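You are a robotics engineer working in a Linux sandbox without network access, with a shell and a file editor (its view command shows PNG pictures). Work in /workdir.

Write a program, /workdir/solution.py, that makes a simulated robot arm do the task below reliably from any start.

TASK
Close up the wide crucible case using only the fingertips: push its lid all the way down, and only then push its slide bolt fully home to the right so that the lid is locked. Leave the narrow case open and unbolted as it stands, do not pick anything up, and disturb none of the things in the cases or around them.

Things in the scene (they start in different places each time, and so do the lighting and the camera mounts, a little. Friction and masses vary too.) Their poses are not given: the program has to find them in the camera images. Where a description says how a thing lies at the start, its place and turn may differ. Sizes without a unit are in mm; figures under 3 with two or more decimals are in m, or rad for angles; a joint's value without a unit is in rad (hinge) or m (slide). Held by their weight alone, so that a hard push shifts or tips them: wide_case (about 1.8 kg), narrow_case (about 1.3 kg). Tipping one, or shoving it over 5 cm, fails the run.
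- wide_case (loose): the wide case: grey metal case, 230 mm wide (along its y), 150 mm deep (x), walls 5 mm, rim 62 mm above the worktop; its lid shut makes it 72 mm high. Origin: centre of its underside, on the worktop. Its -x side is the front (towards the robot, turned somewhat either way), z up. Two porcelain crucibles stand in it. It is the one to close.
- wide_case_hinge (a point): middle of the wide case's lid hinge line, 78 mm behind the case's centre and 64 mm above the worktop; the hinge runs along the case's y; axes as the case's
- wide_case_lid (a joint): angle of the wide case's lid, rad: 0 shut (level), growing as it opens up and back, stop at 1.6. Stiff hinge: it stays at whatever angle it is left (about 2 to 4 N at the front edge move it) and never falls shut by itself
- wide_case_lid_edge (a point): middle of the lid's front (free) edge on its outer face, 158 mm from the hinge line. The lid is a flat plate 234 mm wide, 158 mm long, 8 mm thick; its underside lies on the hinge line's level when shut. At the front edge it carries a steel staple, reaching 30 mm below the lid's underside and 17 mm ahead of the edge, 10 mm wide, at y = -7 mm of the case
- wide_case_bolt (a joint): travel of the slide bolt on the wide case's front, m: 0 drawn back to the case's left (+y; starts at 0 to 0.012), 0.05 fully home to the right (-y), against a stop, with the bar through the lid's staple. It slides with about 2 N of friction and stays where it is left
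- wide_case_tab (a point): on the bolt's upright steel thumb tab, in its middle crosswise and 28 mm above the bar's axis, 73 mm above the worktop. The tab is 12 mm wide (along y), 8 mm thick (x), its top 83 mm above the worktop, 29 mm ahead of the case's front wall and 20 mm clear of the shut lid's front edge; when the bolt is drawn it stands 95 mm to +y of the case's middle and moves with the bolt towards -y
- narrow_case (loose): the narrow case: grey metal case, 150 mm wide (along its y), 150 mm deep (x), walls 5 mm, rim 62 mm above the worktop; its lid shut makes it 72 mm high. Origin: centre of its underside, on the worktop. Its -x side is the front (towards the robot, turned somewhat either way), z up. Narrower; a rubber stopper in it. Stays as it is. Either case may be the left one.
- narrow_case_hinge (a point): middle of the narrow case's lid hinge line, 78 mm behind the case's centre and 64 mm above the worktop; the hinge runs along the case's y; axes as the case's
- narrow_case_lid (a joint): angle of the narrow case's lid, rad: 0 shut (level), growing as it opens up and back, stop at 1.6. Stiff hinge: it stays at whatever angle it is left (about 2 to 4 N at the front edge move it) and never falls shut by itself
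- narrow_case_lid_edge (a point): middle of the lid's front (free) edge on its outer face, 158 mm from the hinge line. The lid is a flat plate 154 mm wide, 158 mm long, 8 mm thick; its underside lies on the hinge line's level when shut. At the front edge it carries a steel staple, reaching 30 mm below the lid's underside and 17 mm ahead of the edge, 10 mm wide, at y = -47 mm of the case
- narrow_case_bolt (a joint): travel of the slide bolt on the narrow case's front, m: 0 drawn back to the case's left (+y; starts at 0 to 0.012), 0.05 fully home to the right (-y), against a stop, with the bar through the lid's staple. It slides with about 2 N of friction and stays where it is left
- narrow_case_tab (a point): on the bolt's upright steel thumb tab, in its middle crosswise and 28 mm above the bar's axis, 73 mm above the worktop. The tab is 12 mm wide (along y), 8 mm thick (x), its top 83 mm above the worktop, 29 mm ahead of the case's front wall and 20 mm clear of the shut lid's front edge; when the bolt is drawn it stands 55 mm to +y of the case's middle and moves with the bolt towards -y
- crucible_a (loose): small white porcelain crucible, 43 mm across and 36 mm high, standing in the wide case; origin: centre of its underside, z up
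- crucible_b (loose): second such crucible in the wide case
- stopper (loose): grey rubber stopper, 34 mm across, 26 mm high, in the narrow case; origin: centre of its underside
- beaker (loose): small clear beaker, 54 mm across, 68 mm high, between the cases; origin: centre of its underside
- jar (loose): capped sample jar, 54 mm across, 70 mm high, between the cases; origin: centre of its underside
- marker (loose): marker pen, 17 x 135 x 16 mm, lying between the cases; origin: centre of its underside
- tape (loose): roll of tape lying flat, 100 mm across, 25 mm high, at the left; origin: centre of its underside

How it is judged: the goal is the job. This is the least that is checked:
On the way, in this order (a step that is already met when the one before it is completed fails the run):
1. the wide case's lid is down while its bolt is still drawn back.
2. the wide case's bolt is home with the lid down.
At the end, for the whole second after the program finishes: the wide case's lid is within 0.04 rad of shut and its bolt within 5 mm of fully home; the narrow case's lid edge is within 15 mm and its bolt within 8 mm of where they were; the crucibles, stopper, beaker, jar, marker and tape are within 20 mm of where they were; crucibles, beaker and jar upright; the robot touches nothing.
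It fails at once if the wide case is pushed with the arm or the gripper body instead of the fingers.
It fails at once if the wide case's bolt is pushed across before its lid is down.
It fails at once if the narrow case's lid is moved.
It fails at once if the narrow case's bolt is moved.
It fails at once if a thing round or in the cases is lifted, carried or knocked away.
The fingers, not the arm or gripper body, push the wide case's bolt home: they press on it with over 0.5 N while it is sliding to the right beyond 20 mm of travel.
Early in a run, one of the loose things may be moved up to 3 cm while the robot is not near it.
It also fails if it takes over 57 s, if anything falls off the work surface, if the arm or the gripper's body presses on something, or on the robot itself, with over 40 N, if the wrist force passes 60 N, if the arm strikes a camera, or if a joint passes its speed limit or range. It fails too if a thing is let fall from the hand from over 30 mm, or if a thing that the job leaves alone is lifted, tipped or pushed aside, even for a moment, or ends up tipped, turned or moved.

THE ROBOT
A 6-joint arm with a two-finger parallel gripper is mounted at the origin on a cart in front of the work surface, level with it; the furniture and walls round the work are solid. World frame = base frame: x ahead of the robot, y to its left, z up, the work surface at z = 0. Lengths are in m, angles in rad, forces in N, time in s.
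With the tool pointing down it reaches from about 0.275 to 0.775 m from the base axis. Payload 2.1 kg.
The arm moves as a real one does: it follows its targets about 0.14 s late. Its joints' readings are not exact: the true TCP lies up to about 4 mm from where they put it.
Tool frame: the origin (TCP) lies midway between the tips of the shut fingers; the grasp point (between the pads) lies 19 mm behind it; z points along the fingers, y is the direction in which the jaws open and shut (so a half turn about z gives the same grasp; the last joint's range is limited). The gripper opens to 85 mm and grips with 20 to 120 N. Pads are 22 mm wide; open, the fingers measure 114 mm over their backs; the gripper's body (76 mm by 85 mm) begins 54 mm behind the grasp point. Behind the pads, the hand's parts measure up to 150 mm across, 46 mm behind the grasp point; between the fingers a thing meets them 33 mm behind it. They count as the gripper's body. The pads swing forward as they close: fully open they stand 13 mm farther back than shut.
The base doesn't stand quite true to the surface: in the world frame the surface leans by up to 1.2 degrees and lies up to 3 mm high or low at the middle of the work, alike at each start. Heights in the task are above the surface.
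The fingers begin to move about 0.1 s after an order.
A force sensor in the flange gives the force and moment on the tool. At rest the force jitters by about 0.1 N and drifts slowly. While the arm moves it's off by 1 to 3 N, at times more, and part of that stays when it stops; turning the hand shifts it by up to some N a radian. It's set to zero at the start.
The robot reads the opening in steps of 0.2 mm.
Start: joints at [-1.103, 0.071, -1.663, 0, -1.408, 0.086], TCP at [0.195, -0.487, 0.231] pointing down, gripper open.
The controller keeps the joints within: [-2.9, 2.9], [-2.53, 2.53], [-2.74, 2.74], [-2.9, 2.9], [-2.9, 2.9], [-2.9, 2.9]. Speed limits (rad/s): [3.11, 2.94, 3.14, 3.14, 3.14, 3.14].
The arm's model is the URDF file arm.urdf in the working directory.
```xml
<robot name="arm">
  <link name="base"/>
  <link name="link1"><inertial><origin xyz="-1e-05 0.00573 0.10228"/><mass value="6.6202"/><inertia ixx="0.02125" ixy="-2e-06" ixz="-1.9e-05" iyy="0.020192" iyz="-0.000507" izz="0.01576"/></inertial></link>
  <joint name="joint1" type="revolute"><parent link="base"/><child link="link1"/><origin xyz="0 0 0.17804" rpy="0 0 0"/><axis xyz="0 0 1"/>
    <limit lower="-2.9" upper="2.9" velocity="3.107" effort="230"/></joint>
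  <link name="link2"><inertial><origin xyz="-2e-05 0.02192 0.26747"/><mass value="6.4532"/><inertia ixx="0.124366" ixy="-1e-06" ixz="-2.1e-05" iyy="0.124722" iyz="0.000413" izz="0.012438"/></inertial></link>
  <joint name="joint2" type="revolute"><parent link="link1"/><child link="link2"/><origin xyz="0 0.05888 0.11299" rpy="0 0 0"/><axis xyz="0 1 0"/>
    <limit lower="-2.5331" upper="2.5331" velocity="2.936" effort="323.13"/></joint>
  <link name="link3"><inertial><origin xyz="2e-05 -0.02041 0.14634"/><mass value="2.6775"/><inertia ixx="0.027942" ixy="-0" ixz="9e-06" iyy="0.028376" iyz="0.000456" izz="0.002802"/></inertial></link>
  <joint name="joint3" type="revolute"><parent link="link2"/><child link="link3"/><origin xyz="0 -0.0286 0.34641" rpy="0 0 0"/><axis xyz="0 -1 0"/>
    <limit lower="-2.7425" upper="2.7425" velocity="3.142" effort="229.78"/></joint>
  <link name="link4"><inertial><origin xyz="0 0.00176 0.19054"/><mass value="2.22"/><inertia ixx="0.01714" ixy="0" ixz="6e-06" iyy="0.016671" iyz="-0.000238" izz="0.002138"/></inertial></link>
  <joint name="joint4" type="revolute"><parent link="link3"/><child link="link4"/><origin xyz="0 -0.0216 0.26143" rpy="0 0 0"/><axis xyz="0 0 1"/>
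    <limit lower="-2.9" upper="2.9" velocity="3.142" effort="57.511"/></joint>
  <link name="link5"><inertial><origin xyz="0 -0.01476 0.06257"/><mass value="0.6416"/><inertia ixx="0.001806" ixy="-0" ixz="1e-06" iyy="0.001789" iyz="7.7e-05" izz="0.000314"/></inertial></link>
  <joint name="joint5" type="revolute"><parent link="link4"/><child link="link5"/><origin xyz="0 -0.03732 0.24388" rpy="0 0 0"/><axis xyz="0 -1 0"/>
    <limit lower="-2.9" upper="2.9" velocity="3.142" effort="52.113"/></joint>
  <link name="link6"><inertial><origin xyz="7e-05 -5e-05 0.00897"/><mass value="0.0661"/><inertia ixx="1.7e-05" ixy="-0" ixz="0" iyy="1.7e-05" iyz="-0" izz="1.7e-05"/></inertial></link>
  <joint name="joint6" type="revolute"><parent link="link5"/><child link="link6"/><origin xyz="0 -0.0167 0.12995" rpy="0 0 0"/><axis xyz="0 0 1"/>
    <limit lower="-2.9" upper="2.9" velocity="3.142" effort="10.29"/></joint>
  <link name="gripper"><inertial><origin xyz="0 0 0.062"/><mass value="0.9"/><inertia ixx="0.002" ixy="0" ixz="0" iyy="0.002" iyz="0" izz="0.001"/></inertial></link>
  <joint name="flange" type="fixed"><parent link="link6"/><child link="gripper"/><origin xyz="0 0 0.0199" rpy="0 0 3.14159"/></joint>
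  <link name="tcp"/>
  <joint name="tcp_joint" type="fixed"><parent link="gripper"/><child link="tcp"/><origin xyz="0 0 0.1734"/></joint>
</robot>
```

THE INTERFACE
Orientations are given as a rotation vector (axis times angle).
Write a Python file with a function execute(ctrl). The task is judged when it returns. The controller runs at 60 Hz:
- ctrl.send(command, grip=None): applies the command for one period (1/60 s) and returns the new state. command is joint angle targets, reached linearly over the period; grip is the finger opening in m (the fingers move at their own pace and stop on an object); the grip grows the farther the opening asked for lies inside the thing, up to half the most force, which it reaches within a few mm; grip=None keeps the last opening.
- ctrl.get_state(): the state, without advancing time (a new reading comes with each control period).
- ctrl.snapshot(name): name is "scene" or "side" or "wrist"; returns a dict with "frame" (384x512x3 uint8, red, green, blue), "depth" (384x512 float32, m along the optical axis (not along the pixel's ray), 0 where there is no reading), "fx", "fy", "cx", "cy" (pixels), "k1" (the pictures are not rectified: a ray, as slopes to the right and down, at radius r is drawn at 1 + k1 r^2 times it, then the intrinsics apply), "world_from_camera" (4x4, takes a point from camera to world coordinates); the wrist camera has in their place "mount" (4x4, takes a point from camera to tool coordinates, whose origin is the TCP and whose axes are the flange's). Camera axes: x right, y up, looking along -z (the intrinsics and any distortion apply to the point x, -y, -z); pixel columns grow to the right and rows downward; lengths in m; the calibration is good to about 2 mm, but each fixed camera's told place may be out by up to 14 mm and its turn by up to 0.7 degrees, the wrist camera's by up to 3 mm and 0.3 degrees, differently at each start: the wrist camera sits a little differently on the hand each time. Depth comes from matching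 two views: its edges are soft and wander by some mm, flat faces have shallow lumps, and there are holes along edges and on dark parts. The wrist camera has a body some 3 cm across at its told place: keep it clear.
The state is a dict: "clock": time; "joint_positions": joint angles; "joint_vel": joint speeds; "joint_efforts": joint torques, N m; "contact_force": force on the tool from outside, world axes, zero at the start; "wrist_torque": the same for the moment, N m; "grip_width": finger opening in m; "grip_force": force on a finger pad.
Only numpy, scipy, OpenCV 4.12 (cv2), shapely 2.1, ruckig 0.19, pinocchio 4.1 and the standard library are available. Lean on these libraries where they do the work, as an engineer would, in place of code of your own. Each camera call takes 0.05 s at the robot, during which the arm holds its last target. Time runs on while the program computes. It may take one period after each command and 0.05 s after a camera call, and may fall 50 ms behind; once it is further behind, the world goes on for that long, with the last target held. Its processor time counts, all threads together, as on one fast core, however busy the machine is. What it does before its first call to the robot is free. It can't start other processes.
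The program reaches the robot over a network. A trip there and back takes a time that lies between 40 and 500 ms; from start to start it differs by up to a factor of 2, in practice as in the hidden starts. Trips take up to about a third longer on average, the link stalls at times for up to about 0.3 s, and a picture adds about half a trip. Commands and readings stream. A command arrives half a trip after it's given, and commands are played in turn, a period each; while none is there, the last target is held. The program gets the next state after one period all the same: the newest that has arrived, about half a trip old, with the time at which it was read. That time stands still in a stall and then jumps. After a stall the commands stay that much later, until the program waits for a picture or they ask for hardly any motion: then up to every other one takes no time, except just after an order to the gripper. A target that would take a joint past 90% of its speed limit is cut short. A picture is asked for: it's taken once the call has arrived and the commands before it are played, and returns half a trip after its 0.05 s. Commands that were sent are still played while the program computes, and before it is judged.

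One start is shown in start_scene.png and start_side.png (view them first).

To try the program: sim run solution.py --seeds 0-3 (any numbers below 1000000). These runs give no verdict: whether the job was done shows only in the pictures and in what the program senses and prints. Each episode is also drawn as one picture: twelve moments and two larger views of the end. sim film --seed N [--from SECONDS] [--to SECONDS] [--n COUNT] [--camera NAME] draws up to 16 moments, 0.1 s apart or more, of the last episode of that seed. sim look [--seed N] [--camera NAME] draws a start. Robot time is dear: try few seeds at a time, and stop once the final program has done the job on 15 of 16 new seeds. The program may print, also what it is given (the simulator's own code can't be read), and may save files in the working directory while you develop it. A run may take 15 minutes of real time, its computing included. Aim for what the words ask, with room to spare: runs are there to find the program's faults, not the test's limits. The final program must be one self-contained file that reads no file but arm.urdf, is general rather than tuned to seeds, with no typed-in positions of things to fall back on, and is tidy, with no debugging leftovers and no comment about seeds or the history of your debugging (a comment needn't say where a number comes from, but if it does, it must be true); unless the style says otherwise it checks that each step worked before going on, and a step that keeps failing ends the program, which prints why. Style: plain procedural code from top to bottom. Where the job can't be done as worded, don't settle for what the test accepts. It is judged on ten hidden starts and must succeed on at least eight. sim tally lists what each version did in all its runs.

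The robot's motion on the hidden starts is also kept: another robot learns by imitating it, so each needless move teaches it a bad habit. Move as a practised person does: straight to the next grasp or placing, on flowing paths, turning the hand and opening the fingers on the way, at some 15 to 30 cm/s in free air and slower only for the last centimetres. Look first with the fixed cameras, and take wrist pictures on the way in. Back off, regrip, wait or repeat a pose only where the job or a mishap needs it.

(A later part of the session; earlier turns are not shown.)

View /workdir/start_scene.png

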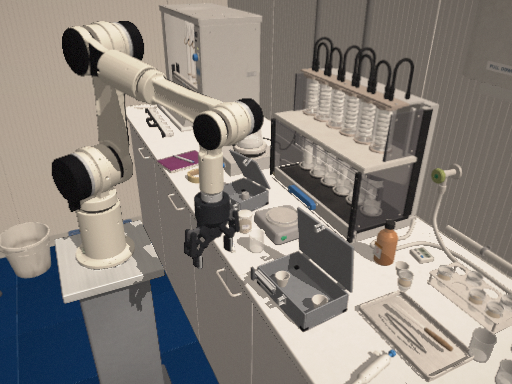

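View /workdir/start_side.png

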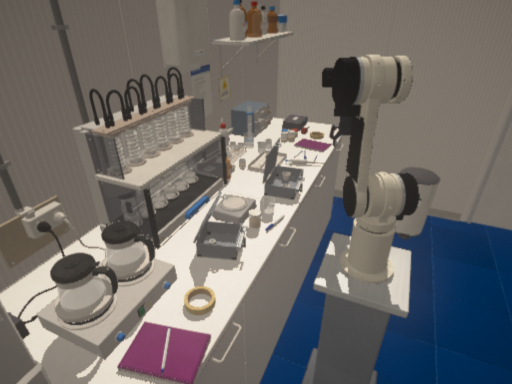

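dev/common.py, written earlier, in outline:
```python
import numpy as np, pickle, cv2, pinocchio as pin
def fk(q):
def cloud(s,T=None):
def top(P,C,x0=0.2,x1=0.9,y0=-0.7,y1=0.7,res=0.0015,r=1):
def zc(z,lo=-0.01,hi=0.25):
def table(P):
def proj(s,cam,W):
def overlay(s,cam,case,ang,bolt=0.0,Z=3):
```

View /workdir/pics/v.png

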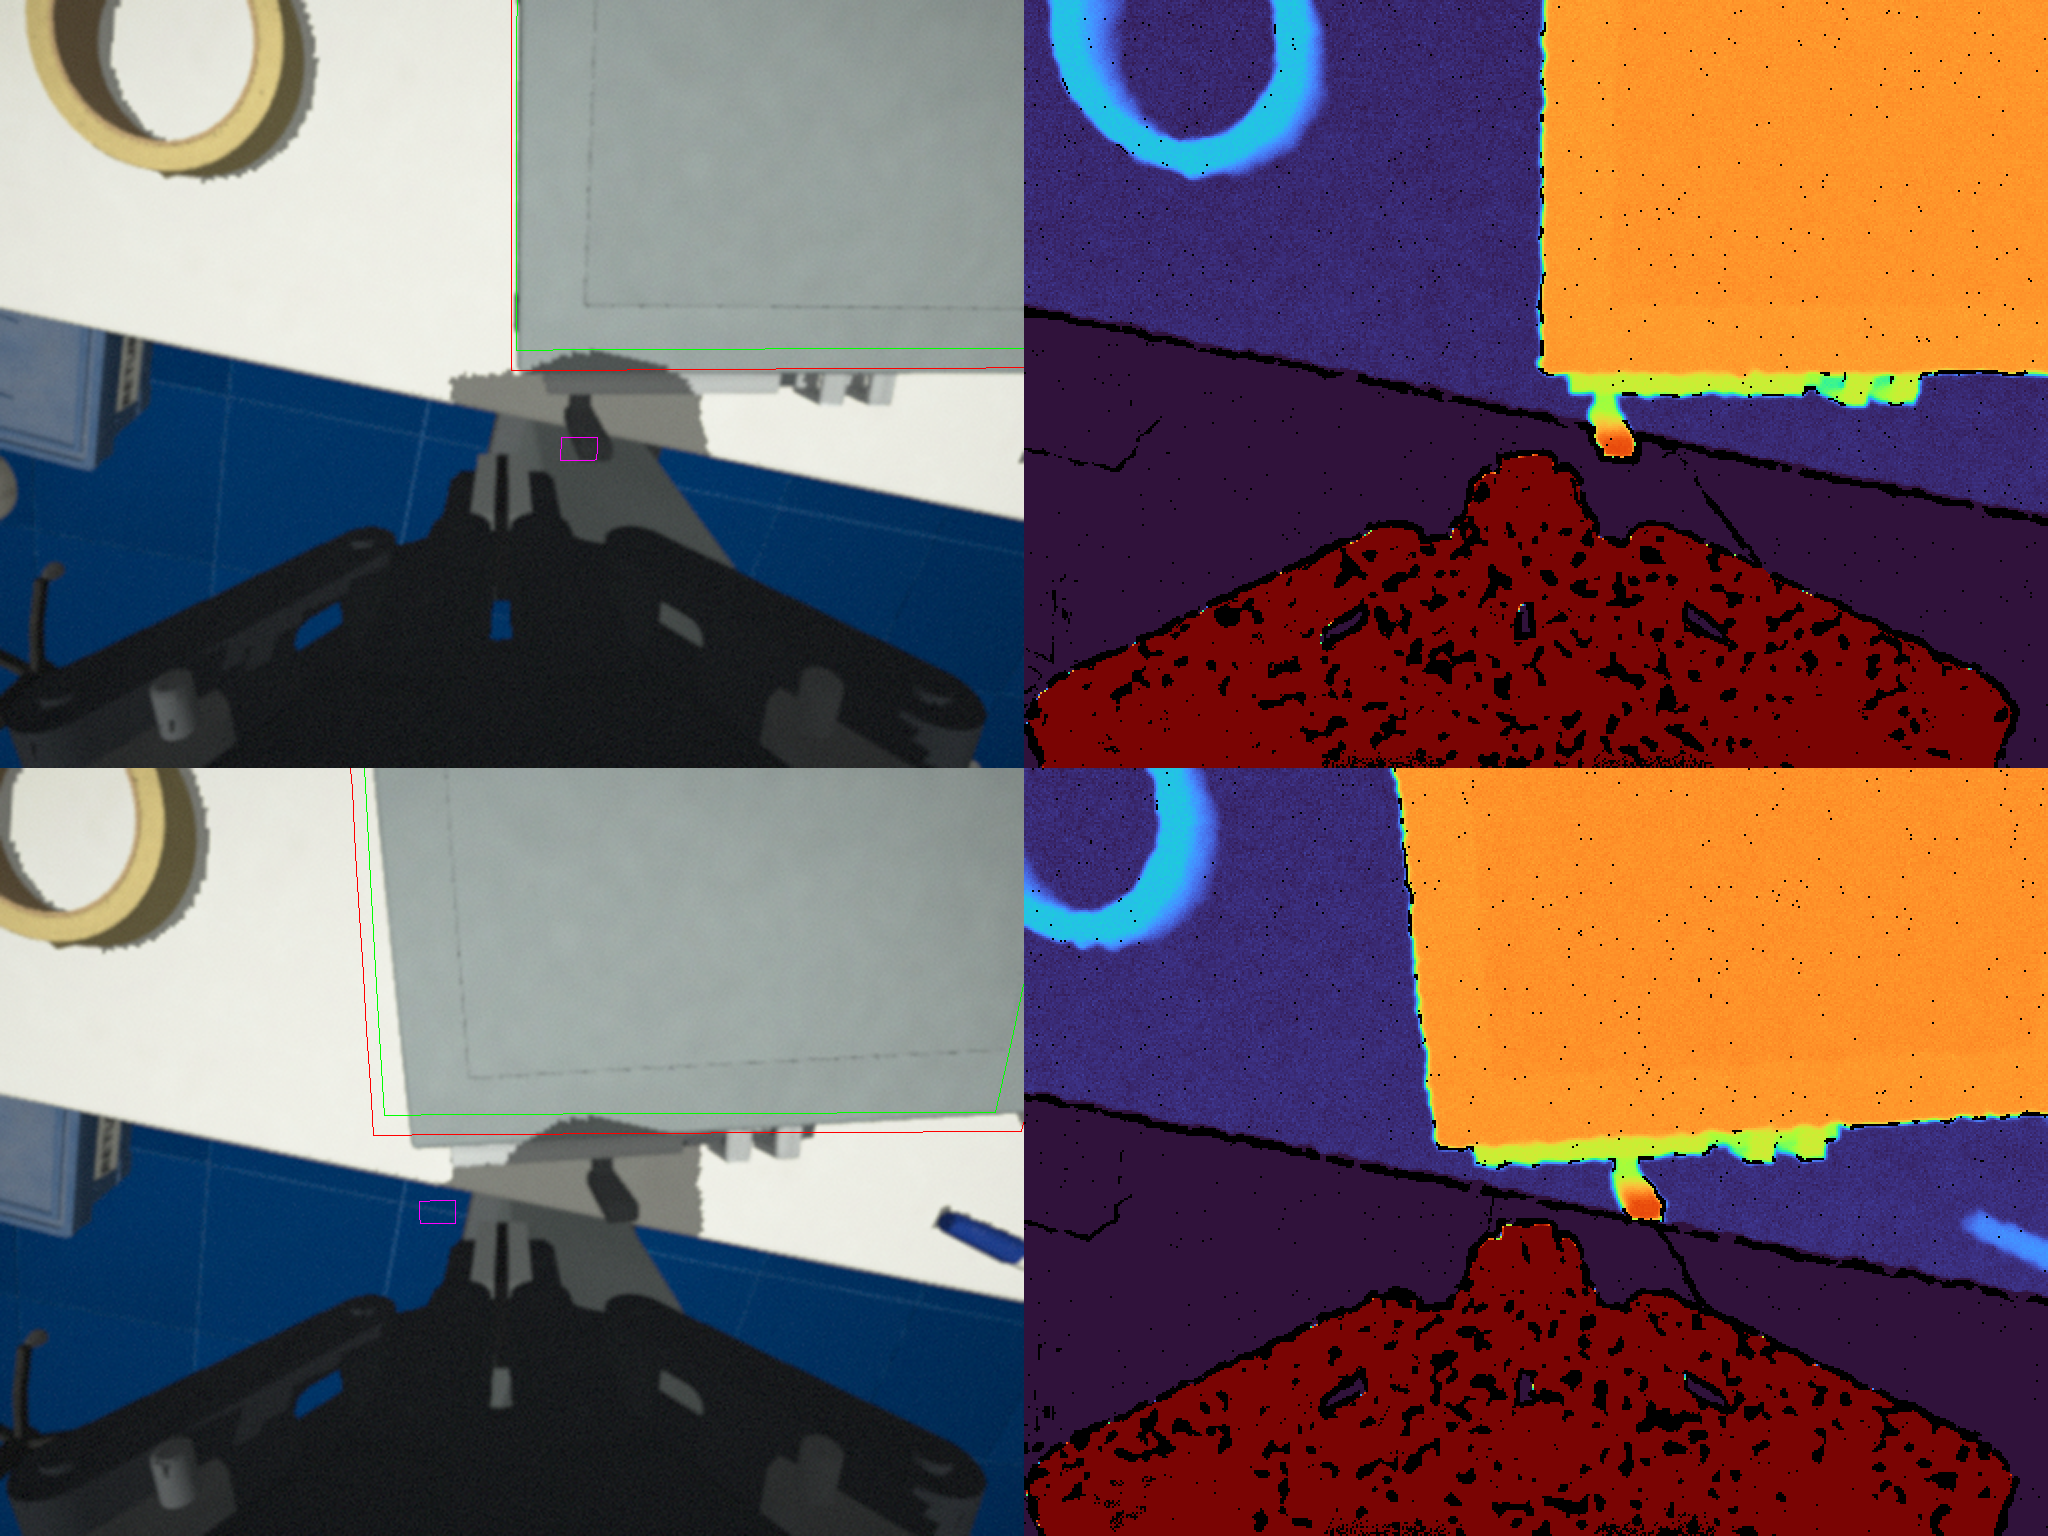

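```bash
cd /workdir/dev; cat > v7.py <<'E'
from common import *
np.set_printoptions(suppress=True,linewidth=200,precision=1)
d=pickle.load(open(f'/workdir/data/t0.pkl','rb'));c=d['case'];I=np.linalg.inv(c)
s,st,q=d['w'][0]
P,m=cloud(s,s['mount']);P=P[m]*1000
for z in range(6,-60,-4):
    k=(abs(P[:,2]-z)<2)&(abs(P[:,0])<25)&(abs(P[:,1])<70)
    if k.sum()>3:print(z,k.sum(),np.percentile(P[k,1],[1,99]),np.percentile(P[k,0],[1,50,99]))
for s,st,q in d['w'][1:]:
    P,m=cloud(s,I@fk(st['joint_positions'])@s['mount']);P=P[m]*1000
    print('table',np.median(P[abs(P[:,2])<10,2]))
    for x in range(-70,30,20):
        k=(abs(P[:,0]-x)<5)&(abs(P[:,2]-71)<6);print(x,np.median(P[k,2]),P[k,1].max())
    for z in range(60,90,3):
        k=(P[:,0]<-92)&(abs(P[:,2]-z)<1.5)
        if k.any():print(z,k.sum(),np.percentile(P[k,1],[2,50,98]),np.percentile(P[k,0],[2,50,98]))
cv2.imwrite('/workdir/pics/v.png',cv2.resize(np.clip(d['w'][2][0]['frame'][170:290,190:420,::-1]*1.0,0,255).__pow__(.6).__mul__(9).astype(np.uint8),None,fx=6,fy=6,interpolation=cv2.INTER_CUBIC))
E
python v7.py; cd ..; sim film --seed 0 --from 4.5 --to 15 --n 12 --camera side
```

View /workdir/pics/v.png

View /workdir/pics/film_13_0.png

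```text
6 6 [-11.   13.4] [-2.4  3.9  4.1]
2 8 [-16.3  10.7] [-11.2  -0.    6. ]
-2 27 [-37.1  15.8] [-18.5   4.    7.4]
-6 25 [-34.8  38.9] [-15.1   4.8   8.6]
-10 85 [-14.   54.3] [-17.2   8.8  10.1]
-14 121 [-14.   49.1] [-15.5   9.   10.2]
-18 166 [-36.1  39.1] [-10.7   8.3  10.2]
-22 192 [-52.3  61.1] [-15.8   6.5  10.3]
-26 211 [-34.4  41.6] [-6.1  7.9 10.3]
-30 196 [-62.2  54.6] [-19.4   9.   10.1]
-34 155 [-45.9  58.3] [-21.3   9.3  10.4]
-38 414 [-34.5  38.6] [-19.6   6.2  10.5]
-42 274 [-42.7  50.6] [-20.6   6.3  11.5]
-46 489 [-48.6  42.2] [-16.5   9.3  12.4]
-50 743 [-40.1  43.4] [-11.7  10.   12. ]
-54 1106 [-37.7  45.3] [-11.2  10.2  12.2]
-58 2045 [-37.9  39.7] [-9.8  3.9 11.4]
table -1.6766766450271864
-70 70.18746470150528 113.74886302728993
-50 71.0605385682223 113.78888557861731
-30 71.03919576006147 113.72883036745233
-10 70.97281225913437 113.86330170165505
10 70.91531090809833 113.93399458788075
60 23 [ 85.1  90.2 137.4] [-166.7 -102.6 -101.7]
63 24 [81.1 89.5 94.2] [-108.6 -102.4 -101.6]
66 25 [ 43.9  91.6 273.5] [-200.1 -102.5 -102.1]
69 37 [ 82.   90.4 313.3] [-210.6 -102.7 -101.7]
72 30 [ 82.7  89.6 128.2] [-114.9 -102.4 -101.6]
75 34 [ 85.2  91.4 202.6] [-152.1 -102.4 -101.5]
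78 48 [ 84.5  89.4 140.1] [-143.6 -102.9 -101.9]
81 90 [ 85.6  89.7 118.5] [-107.4 -104.2 -102. ]
84 3 [117.5 132.1 137.2] [-115.4 -111.8 -105.8]
87 4 [-39.5 148.4 175.1] [-194.  -147.8 -131.7]
table -1.191593484581921
-70 70.6796295010057 105.45822907553861
-50 71.4963746501634 106.89097848674847
-30 71.55603470091654 108.13529572908936
-10 71.47799409024802 109.2742579425745
10 71.44326092537942 109.94265476096236
60 19 [26.3 34.3 37.2] [-110.3 -102.2 -101.7]
63 23 [24.  33.2 37.5] [-115.3 -102.1 -101.6]
66 24 [25.7 33.4 37.5] [-109.2 -101.9 -101.5]
69 30 [ 24.1  32.4 146.1] [-175.2 -101.9 -101.3]
72 30 [26.  35.8 56.1] [-112.7 -102.1 -101.2]
75 36 [26.2 34.2 85.5] [-117.2 -101.8 -101.1]
78 53 [ 26.8  33.7 151.5] [-171.2 -103.6 -101.3]
81 106 [28.5 32.7 79.5] [-117.8 -104.2 -101.4]
84 4 [ 36.7  65.6 129.7] [-171.4 -111.2 -102.6]
87 5 [-113.7   81.1   81.1] [-215.4 -109.  -107.1]
picture: /workdir/pics/part_0_0.png
```

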